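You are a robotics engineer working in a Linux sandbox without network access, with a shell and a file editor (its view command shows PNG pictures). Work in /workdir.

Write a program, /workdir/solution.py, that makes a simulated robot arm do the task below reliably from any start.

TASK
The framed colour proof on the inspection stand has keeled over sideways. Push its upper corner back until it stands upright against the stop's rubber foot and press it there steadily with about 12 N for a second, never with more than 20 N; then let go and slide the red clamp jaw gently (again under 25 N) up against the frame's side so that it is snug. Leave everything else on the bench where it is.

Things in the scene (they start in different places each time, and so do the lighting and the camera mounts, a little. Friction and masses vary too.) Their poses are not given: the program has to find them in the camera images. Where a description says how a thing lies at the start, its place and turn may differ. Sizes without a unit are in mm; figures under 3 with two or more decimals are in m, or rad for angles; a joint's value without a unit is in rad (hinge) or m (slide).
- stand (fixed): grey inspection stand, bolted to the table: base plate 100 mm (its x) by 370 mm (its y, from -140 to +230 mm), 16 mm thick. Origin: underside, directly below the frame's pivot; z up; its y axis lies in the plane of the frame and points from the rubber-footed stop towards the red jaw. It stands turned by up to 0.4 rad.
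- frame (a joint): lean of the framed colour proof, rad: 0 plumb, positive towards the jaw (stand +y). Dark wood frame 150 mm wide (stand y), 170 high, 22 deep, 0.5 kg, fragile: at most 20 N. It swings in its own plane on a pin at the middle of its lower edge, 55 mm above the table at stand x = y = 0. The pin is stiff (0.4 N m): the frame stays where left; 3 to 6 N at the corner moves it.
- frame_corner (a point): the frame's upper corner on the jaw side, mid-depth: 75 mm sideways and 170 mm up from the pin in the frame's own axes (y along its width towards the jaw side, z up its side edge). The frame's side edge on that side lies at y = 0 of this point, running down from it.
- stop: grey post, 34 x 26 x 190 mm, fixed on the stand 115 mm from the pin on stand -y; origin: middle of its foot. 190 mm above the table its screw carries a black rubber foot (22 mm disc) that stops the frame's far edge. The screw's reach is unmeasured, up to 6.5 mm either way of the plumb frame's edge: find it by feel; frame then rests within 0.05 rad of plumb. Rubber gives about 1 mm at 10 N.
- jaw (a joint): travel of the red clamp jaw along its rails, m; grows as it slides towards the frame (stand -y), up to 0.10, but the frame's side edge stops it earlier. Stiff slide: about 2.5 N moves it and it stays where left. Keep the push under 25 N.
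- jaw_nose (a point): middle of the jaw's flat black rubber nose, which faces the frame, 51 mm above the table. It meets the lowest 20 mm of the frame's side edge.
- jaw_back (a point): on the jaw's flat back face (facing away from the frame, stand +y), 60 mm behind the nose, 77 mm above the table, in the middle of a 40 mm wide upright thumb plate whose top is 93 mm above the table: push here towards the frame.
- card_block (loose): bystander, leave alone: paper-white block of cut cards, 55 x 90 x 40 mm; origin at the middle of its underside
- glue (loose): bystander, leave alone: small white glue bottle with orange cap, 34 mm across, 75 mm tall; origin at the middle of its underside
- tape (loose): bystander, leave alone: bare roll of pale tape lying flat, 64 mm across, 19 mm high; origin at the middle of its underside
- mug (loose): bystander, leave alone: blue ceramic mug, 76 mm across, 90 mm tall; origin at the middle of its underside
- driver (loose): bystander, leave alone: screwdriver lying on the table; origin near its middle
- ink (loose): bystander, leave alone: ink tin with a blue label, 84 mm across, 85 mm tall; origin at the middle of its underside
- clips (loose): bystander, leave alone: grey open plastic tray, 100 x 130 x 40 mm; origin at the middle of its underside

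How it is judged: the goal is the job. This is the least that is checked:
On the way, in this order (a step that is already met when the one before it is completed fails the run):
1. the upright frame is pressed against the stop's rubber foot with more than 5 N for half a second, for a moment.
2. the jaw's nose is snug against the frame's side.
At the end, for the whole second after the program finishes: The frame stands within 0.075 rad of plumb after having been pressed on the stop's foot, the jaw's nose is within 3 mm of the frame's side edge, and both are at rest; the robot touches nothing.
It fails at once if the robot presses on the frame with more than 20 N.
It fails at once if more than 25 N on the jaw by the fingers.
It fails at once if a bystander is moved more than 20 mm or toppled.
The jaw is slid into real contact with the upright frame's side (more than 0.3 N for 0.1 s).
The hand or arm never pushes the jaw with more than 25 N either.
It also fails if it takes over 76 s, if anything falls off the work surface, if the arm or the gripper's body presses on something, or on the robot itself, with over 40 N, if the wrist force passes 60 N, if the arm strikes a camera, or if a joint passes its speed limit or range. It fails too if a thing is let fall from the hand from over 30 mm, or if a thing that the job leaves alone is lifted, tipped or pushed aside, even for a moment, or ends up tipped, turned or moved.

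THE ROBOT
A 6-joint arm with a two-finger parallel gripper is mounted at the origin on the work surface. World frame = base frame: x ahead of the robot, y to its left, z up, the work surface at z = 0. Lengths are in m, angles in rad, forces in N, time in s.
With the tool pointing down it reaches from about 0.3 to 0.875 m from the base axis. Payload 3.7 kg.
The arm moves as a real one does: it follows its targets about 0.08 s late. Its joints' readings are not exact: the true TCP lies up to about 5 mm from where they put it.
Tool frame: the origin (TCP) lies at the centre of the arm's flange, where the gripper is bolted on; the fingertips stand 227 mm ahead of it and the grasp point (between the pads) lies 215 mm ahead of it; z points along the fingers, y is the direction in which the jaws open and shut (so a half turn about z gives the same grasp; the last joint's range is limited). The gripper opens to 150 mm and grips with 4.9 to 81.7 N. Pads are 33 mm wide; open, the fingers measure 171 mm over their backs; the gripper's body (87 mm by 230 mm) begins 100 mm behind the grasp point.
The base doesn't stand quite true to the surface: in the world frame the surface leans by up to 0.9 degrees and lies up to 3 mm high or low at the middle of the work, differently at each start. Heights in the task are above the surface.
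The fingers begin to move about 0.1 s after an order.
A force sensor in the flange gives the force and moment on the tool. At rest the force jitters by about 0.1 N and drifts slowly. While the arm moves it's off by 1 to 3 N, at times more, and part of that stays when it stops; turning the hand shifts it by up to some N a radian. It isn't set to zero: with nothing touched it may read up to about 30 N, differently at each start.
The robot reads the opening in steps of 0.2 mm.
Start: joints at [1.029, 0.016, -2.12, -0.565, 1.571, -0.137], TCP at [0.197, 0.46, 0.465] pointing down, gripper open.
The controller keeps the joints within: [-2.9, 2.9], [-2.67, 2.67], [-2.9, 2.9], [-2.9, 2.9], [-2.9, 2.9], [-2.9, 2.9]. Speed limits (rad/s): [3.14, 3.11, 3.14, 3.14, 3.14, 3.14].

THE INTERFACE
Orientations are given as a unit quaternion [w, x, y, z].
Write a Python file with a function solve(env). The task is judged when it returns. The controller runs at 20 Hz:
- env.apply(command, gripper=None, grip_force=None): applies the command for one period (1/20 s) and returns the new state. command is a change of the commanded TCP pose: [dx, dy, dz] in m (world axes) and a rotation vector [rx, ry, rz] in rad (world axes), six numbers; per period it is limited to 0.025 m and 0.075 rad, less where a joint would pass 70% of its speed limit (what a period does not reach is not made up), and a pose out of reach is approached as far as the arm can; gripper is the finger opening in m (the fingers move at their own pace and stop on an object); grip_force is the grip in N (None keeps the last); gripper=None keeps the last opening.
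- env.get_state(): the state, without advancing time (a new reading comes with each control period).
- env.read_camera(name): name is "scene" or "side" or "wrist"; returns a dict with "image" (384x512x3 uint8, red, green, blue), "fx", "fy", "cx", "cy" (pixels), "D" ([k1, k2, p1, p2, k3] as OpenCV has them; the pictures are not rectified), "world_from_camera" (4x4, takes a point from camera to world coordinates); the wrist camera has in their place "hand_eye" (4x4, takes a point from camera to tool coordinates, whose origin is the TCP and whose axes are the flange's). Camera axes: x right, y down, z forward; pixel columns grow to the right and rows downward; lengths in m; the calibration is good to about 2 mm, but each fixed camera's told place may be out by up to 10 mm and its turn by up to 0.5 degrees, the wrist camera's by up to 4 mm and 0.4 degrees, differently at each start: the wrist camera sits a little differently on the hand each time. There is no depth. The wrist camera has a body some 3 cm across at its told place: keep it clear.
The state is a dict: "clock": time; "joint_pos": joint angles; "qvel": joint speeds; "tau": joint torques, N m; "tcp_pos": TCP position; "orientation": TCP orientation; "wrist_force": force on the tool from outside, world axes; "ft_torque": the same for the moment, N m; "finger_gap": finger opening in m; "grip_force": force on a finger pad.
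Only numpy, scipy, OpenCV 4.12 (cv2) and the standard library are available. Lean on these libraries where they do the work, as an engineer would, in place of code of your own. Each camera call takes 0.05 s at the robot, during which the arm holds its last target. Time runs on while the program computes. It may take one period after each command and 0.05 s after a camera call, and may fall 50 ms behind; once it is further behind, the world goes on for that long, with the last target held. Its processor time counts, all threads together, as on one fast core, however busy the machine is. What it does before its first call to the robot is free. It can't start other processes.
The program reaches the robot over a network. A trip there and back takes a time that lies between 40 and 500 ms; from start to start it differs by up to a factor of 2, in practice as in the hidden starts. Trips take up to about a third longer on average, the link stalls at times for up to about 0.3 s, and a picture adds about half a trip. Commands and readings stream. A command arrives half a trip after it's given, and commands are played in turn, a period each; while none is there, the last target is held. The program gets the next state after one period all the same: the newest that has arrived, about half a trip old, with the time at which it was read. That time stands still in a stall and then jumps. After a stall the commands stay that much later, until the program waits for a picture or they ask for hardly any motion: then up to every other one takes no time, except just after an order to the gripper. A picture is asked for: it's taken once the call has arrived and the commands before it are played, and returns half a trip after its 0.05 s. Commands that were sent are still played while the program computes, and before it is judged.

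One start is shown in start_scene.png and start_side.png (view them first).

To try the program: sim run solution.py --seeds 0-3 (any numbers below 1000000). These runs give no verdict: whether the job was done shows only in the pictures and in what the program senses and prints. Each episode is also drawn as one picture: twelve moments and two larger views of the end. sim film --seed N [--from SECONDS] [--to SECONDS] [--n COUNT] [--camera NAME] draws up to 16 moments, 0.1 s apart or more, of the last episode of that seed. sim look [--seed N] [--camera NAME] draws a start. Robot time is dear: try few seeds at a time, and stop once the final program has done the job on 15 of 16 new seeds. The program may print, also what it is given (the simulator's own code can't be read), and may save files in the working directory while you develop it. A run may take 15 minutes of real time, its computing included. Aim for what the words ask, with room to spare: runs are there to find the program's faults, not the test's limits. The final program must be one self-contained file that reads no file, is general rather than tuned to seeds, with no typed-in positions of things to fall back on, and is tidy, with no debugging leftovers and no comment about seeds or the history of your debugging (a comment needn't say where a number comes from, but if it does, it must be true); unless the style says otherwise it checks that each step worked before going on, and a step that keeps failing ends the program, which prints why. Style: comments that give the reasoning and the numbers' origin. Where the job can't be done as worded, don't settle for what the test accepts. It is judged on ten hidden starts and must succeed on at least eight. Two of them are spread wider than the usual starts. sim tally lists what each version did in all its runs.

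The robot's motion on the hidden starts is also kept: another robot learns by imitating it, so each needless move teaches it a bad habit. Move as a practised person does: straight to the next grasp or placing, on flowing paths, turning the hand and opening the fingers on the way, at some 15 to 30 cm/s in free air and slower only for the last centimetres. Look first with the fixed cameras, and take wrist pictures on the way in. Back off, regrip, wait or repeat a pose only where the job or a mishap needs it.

View /workdir/start_scene.png

View /workdir/start_side.png

```bash
cd /workdir; ls -la; sim --help; sim run --help; sim look --help; sim film --help; nproc; python3 -c "import matplotlib, PIL"
```

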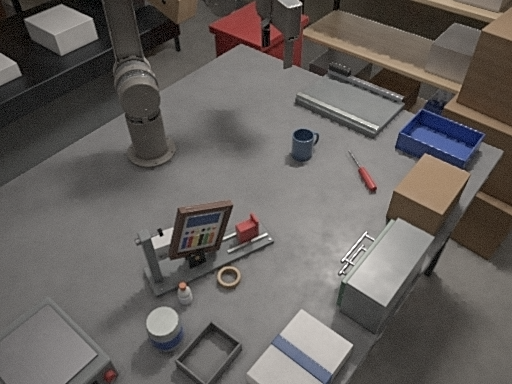

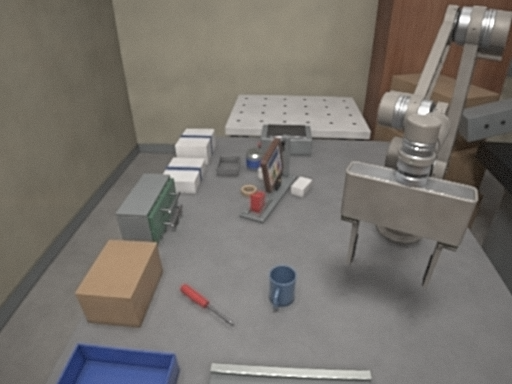

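```text
total 576
drwxr-xr-x  3 agent agent   4096 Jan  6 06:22 .
drwxr-xr-x 23 root  root    4096 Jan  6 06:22 ..
drwxr-xr-x  2 agent agent   4096 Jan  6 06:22 pics
-rw-r--r--  1 agent agent 315269 Jan  1  1970 start_scene.png
-rw-r--r--  1 agent agent 261584 Jan  1  1970 start_side.png
usage: sim [-h] {run,look,film,tally} ...

positional arguments:
  {run,look,film,tally}

options:
  -h, --help            show this help message and exit
usage: sim run [-h] [--seeds SEEDS] [--film] program

positional arguments:
  program

options:
  -h, --help     show this help message and exit
  --seeds SEEDS
  --film
usage: sim look [-h] [--seed SEED] [--camera CAMERA]

options:
  -h, --help       show this help message and exit
  --seed SEED
  --camera CAMERA
usage: sim film [-h] [--seed SEED] [--from START] [--to STOP] [--n N]
                [--camera CAMERA]

options:
  -h, --help       show this help message and exit
  --seed SEED
  --from START
  --to STOP
  --n N
  --camera CAMERA
4
Traceback (most recent call last):
  File "<string>", line 1, in <module>
    import matplotlib, PIL
ModuleNotFoundError: No module named 'matplotlib'
```

```bash
cd /workdir; for s in 0 1 2; do sim look --seed $s; done; sim look --seed 0 --camera wrist; ls -la pics; sim tally; python3 -c "import cv2,scipy,numpy;print(cv2.__version__,scipy.__version__,numpy.__version__)"
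```

```text
picture: /workdir/pics/look_1.png
picture: /workdir/pics/look_2.png
picture: /workdir/pics/look_3.png
picture: /workdir/pics/look_4.png
total 1192
drwxr-xr-x 2 agent agent   4096 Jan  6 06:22 .
drwxr-xr-x 3 agent agent   4096 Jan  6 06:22 ..
-rw-r--r-- 1 agent agent 313520 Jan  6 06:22 look_1.png
-rw-r--r-- 1 agent agent 314197 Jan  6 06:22 look_2.png
-rw-r--r-- 1 agent agent 313966 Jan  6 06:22 look_3.png
-rw-r--r-- 1 agent agent 266185 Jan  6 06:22 look_4.png
no runs yet
4.12.0 1.16.1 2.3.5
```

View /workdir/pics/look_1.png

View /workdir/pics/look_2.png

View /workdir/pics/look_3.png

View /workdir/pics/look_4.png

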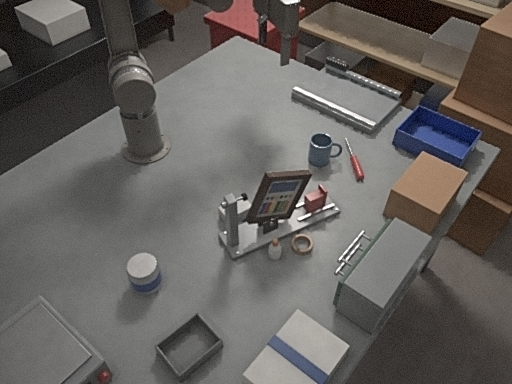

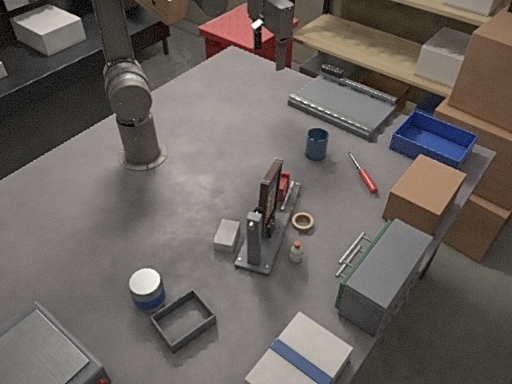

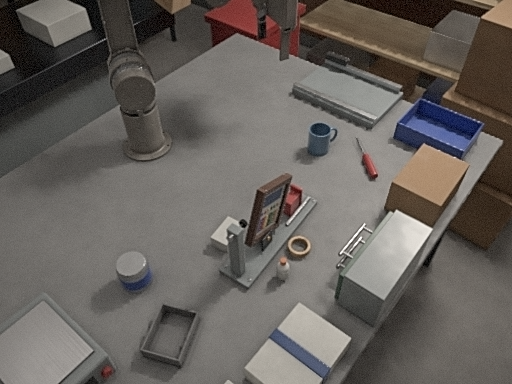

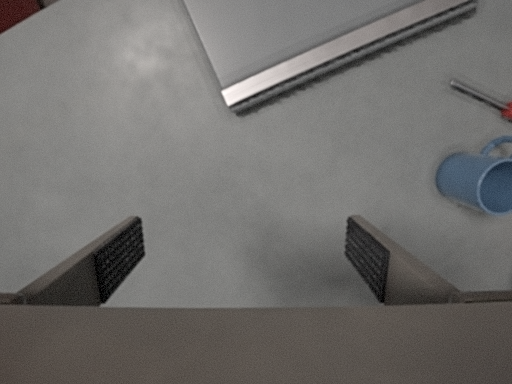

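```bash
mkdir -p /workdir/dev/data; cd /workdir; cat > dev/cap.py <<'E'
import pickle, time, os, numpy as np
def solve(env):
    s=env.get_state()
    d={'state':s}
    for n in ('scene','side','wrist'):
        d[n]=env.read_camera(n); print(n, env.get_state()['clock'])
    k=len([f for f in os.listdir('/workdir/dev/data') if f.startswith('cap')])
    pickle.dump(d,open('/workdir/dev/data/cap_%d_%d.pkl'%(k,os.getpid()),'wb'))
    np.set_printoptions(precision=4,suppress=True)
    if k==0:
        print(s)
        for n in ('scene','side','wrist'): print({a:b for a,b in d[n].items() if a!='image'})
E
sim run dev/cap.py --seeds 0; ls dev/data
```

```text
seed 0: ran (1.9 s)
  peaks (forces smoothed over 0.04 s; joint_speed as a share of its limit): {'wrist_N': 0.02, 'joint_speed': 0.0}
  printed:
    scene 0.1333
    side 0.35
    wrist 0.5583
    {'clock': 0.0, 'joint_pos': array([ 1.0292,  0.0162, -2.1205, -0.5643,  1.5708, -0.1368]), 'qvel': array([ 0.0008, -0.003 , -0.001 , -0.0011, -0.0016, -0.0001]), 'tau': array([ -0.024 , -21.125 ,  16.739 ,  -4.7886,  -0.0199,   0.0111]), 'tcp_pos': array([0.1968, 0.4594, 0.4648]), 'orientation': array([ 0.0003,  0.8348,  0.5505, -0.0007]), 'wrist_force': array([ 2.5016,  4.1634, -6.9325]), 'ft_torque': array([ 0.099 , -0.1368, -0.045 ]), 'grip_force': 0.0, 'finger_gap': 0.149919}
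    {'fx': 448.74266223689955, 'fy': 448.74266223689955, 'cx': 254.78979234573748, 'cy': 195.3228646466718, 'D': array([-0.0246,  0.    ,  0.    ,  0.    ,  0.    ]), 'world_from_camera': array([[ 0.7747,  0.4666, -0.4267,  1.0503],
           [ 0.6323, -0.5649,  0.5302, -0.6891],
           [ 0.0063, -0.6805, -0.7327,  1.0672],
           [ 0.    ,  0.    ,  0.    ,  1.    ]])}
    {'fx': 345.27471397131666, 'fy': 345.27471397131666, 'cx': 262.93889652399236, 'cy': 187.87472979158628, 'D': array([-0.1016,  0.    ,  0.    ,  0.    ,  0.    ]), 'world_from_camera': array([[-0.9939, -0.0733,  0.0827,  0.4278],
           [-0.1087,  0.5162, -0.8496,  0.9815],
           [ 0.0196, -0.8534, -0.521 ,  0.7564],
           [ 0.    ,  0.    ,  0.    ,  1.    ]])}
    {'fx': 292.47344379447895, 'fy': 292.47344379447895, 'cx': 253.3414786107269, 'cy': 198.45820881443845, 'D': array([-0.051,  0.   ,  0.   ,  0.   ,  0.   ]), 'hand_eye': array([[ 0.0011, -0.9727, -0.2319,  0.0761],
           [ 1.    ,  0.0013, -0.0008,  0.0082],
           [ 0.0011, -0.2319,  0.9727,  0.021 ],
           [ 0.    ,  0.    ,  0.    ,  1.    ]])}
1 run
cap_0_1120.pkl
```

```bash
cd /workdir; sim run dev/cap.py --seeds 1-11 | grep -v peaks | tr '\n' ' '; ls -tr dev/data; cat > dev/mont.py <<'E'
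import pickle,glob,cv2,numpy as np
fs=sorted(glob.glob('/workdir/dev/data/cap_*'),key=lambda f:int(f.split('_')[1]))
for n,box in (('scene',(110,130,370,325)),('side',(170,100,370,250))):
    t=[]
    for f in fs:
        d=pickle.load(open(f,'rb')); im=d[n]['image'][box[1]:box[3],box[0]:box[2],::-1]
        t.append(cv2.resize(im,(520,390),interpolation=cv2.INTER_CUBIC))
    cv2.imwrite('/workdir/dev/m_%s.png'%n,np.vstack([np.hstack(t[i:i+4]) for i in range(0,12,4)]))
E
python3 dev/mont.py
```

```text
seed 1: ran (1.72 s)   printed:     scene 0.1083     side 0.2417     wrist 0.3917 seed 2: ran (1.97 s)   printed:     scene 0.225     side 0.425     wrist 0.6083 seed 3: ran (1.77 s)   printed:     scene 0.125     side 0.275     wrist 0.4333 seed 4: ran (1.77 s)   printed:     scene 0.125     side 0.2917     wrist 0.425 seed 5: ran (1.99 s)   printed:     scene 0.1167     side 0.4833     wrist 0.6417 seed 6: ran (1.75 s)   printed:     scene 0.1167     side 0.2667     wrist 0.4167 seed 7: ran (1.7 s)   printed:     scene 0.1     side 0.2417     wrist 0.375 seed 8: ran (1.77 s)   printed:     scene 0.125     side 0.275     wrist 0.4333 seed 9: ran (1.72 s)   printed:     scene 0.1167     side 0.25     wrist 0.3833 seed 10: ran (1.73 s)   printed:     scene 0.125     side 0.2583     wrist 0.4 seed 11: ran (1.72 s)   printed:     scene 0.1     side 0.25     wrist 0.3833 11 run cap_0_1120.pkl
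cap_1_1293.pkl
cap_2_1292.pkl
cap_3_1294.pkl
cap_4_1295.pkl
cap_5_1887.pkl
cap_6_1884.pkl
cap_7_1893.pkl
cap_8_1890.pkl
cap_9_2479.pkl
cap_10_2476.pkl
cap_11_2482.pkl
```

View /workdir/dev/m_scene.png

View /workdir/dev/m_side.png

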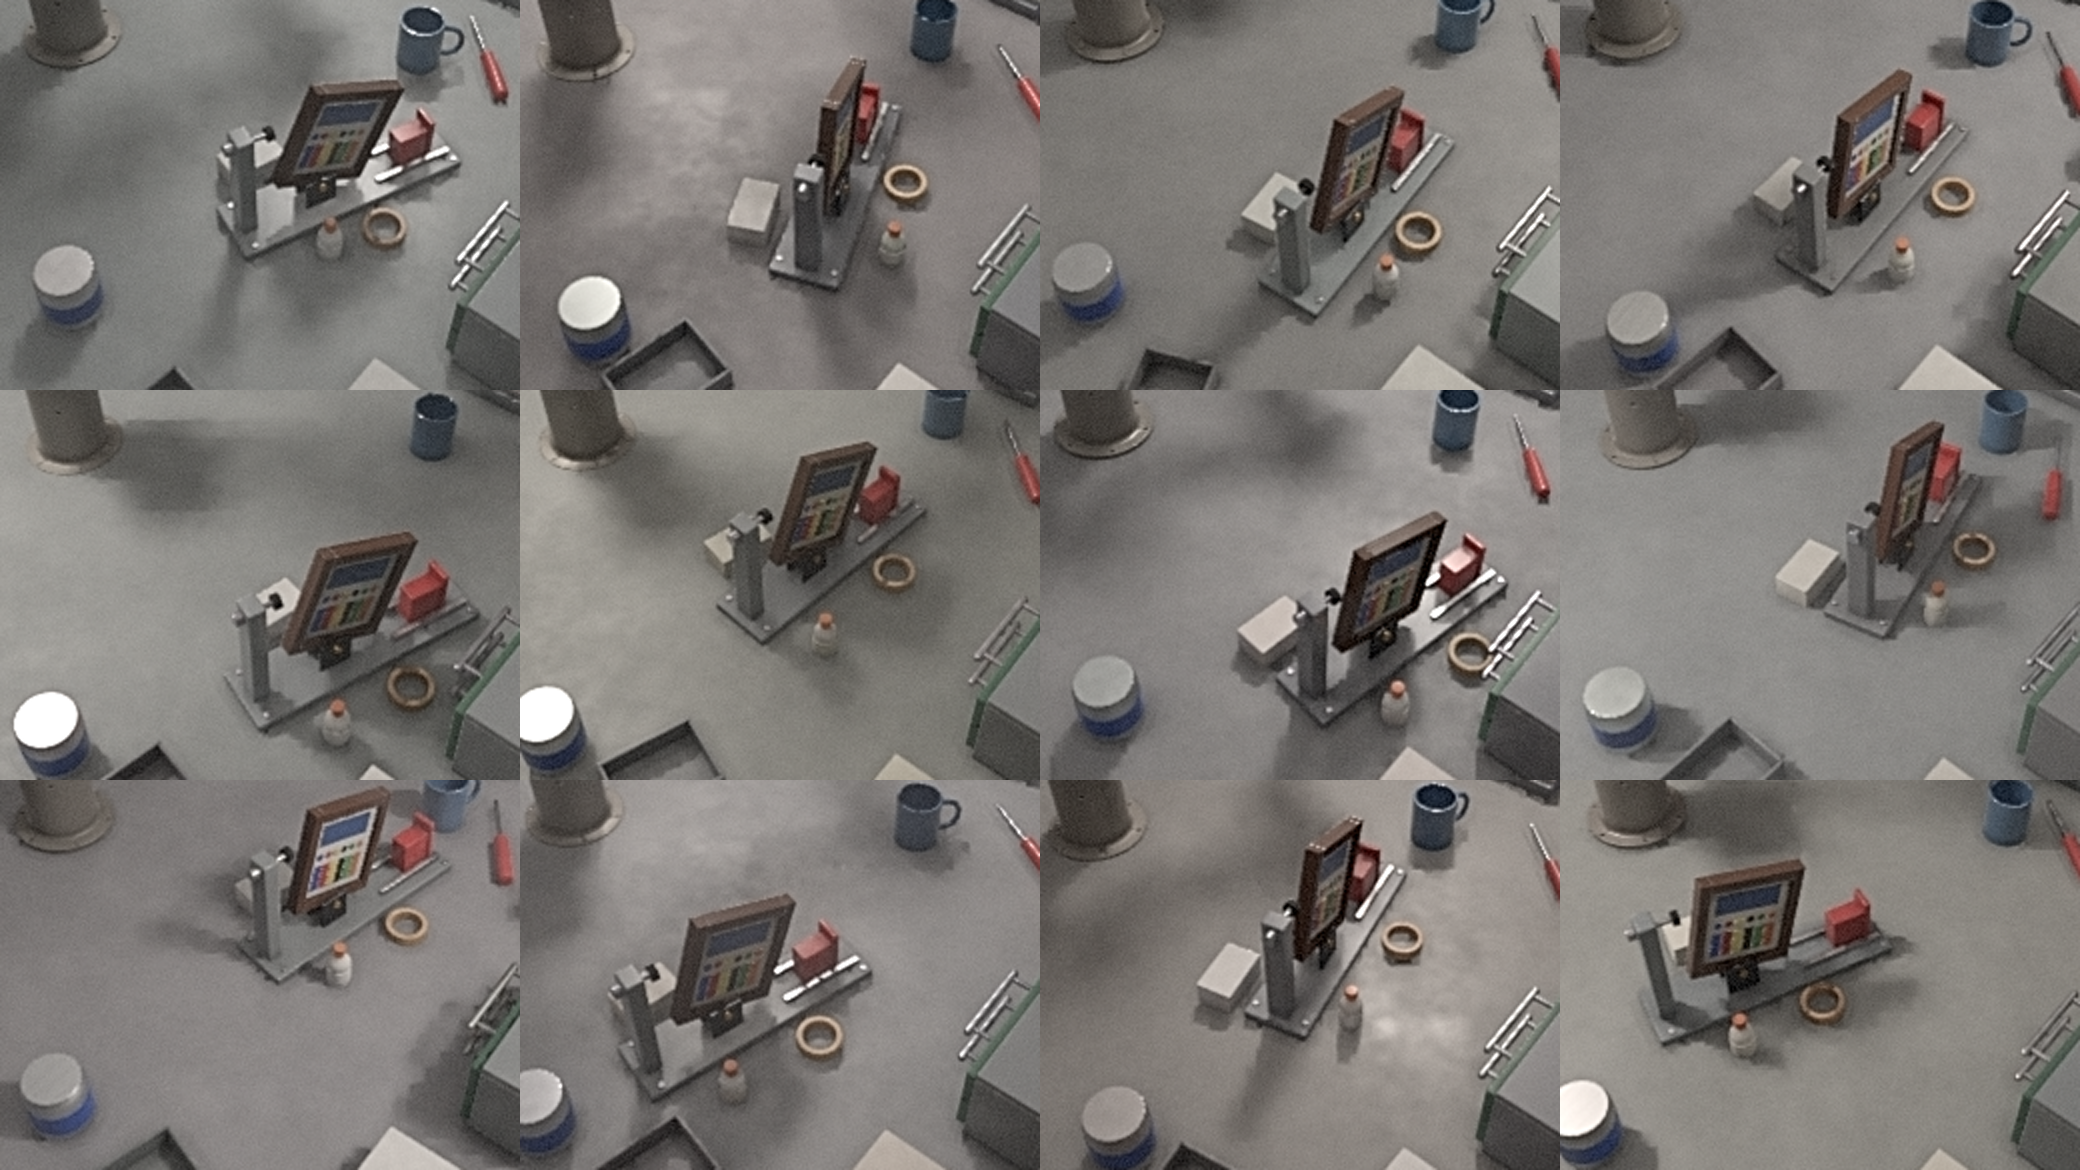

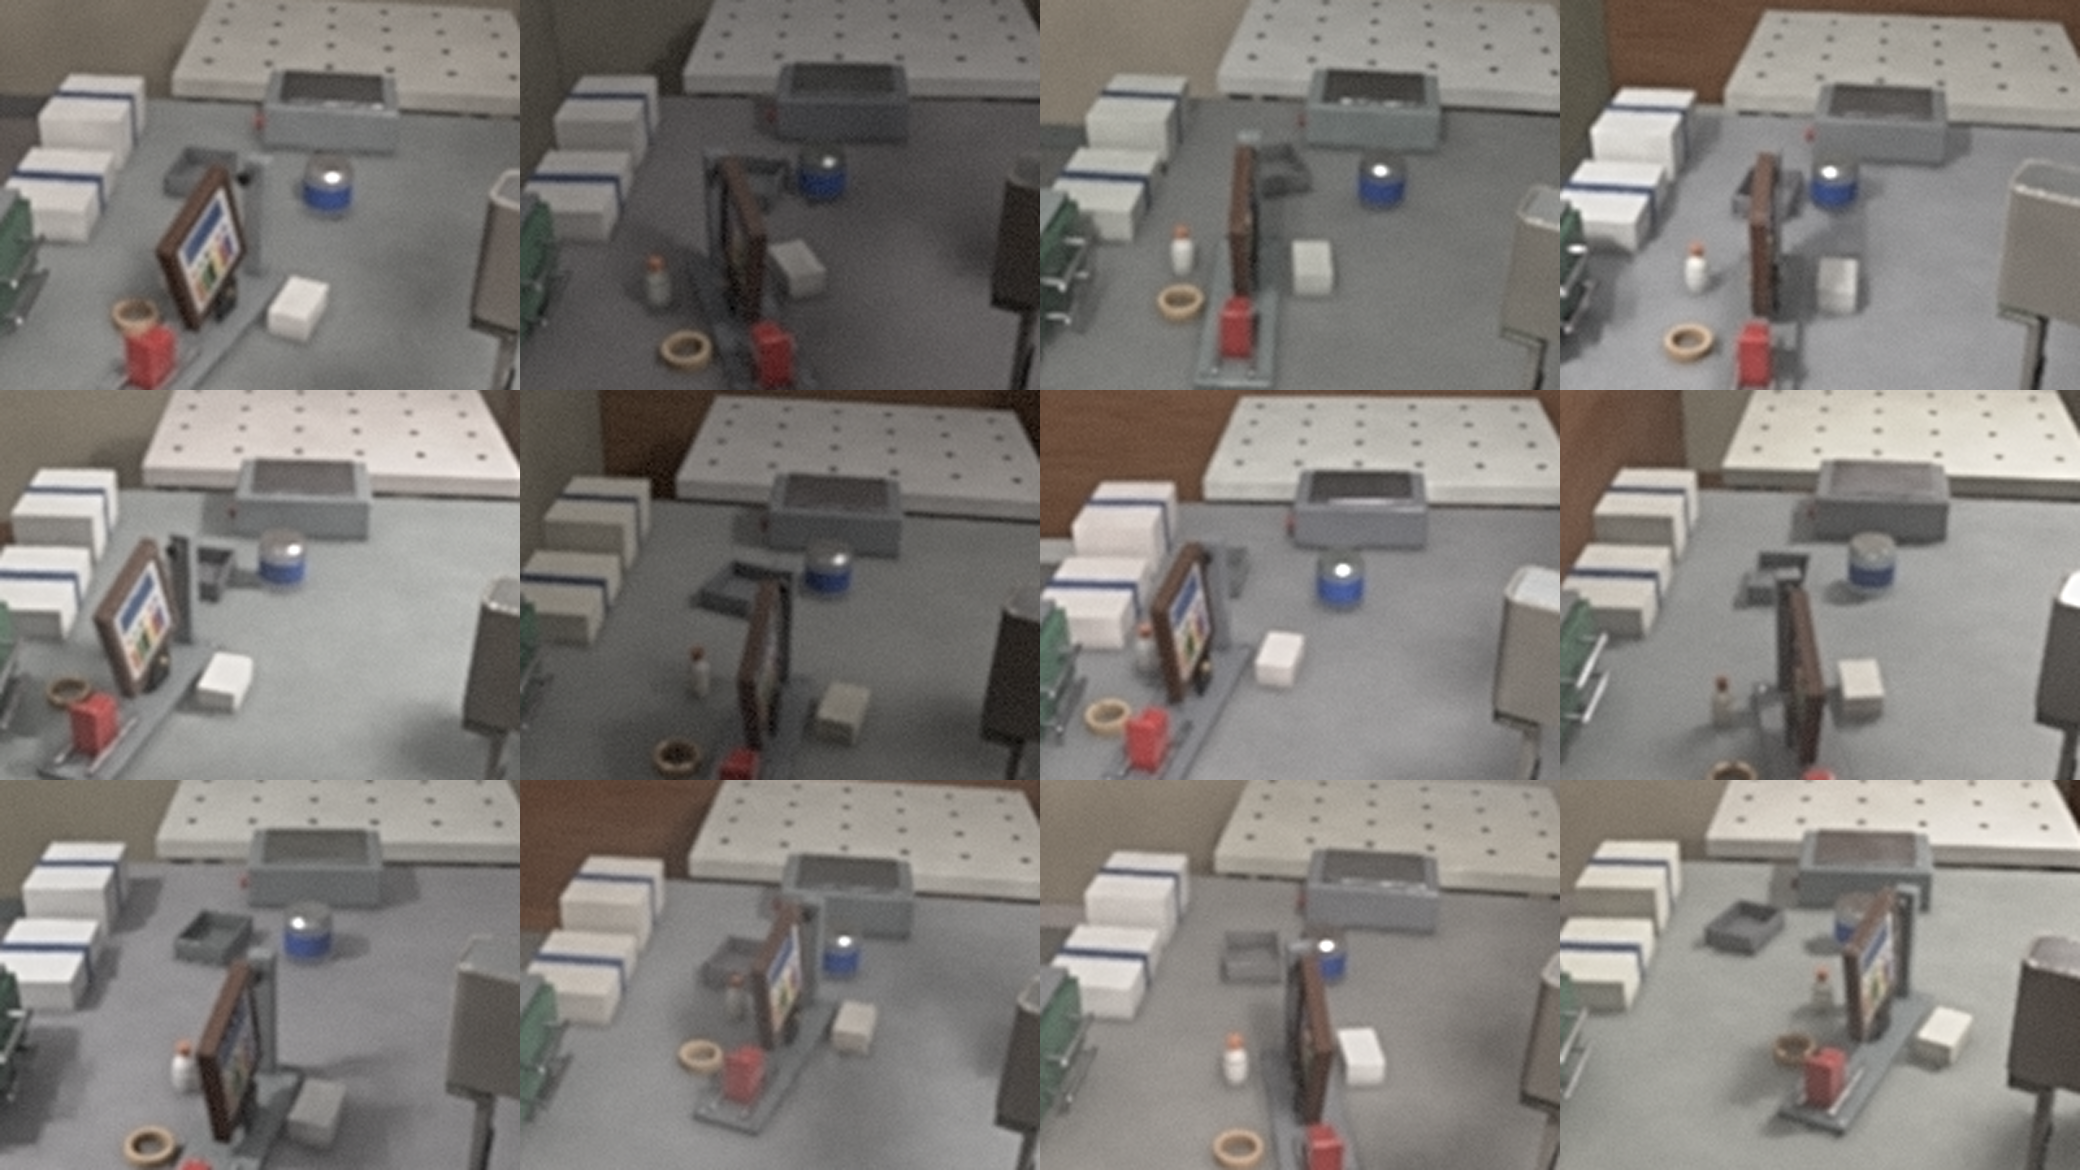

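```bash
cd /workdir; cat > dev/mont2.py <<'E'
import pickle,glob,cv2,numpy as np
fs=sorted(glob.glob('/workdir/dev/data/cap_*'),key=lambda f:int(f.split('_')[1]))
for n,box in (('scene',(150,110,410,305)),('side',(160,110,380,275))):
    t=[]
    for f in fs:
        d=pickle.load(open(f,'rb')); im=cv2.GaussianBlur(d[n]['image'].astype(np.float32),(0,0),0.7)
        L=np.log(im+4); rg=L[...,0]-L[...,1]; gb=L[...,1]-L[...,2]
        rg-=np.median(rg); gb-=np.median(gb)
        v=cv2.applyColorMap(np.clip(rg*255/1.2,0,255).astype(np.uint8),cv2.COLORMAP_TURBO)
        v[(gb>0.8*rg)&(rg>.1)]=255
        t.append(cv2.resize(v[box[1]:box[3],box[0]:box[2]],(520,390),interpolation=cv2.INTER_NEAREST))
    cv2.imwrite('/workdir/dev/m_%s.png'%n,np.vstack([np.hstack(t[i:i+4]) for i in range(0,12,4)]))
E
python3 dev/mont2.py
```

View /workdir/dev/m_scene.png

View /workdir/dev/m_side.png

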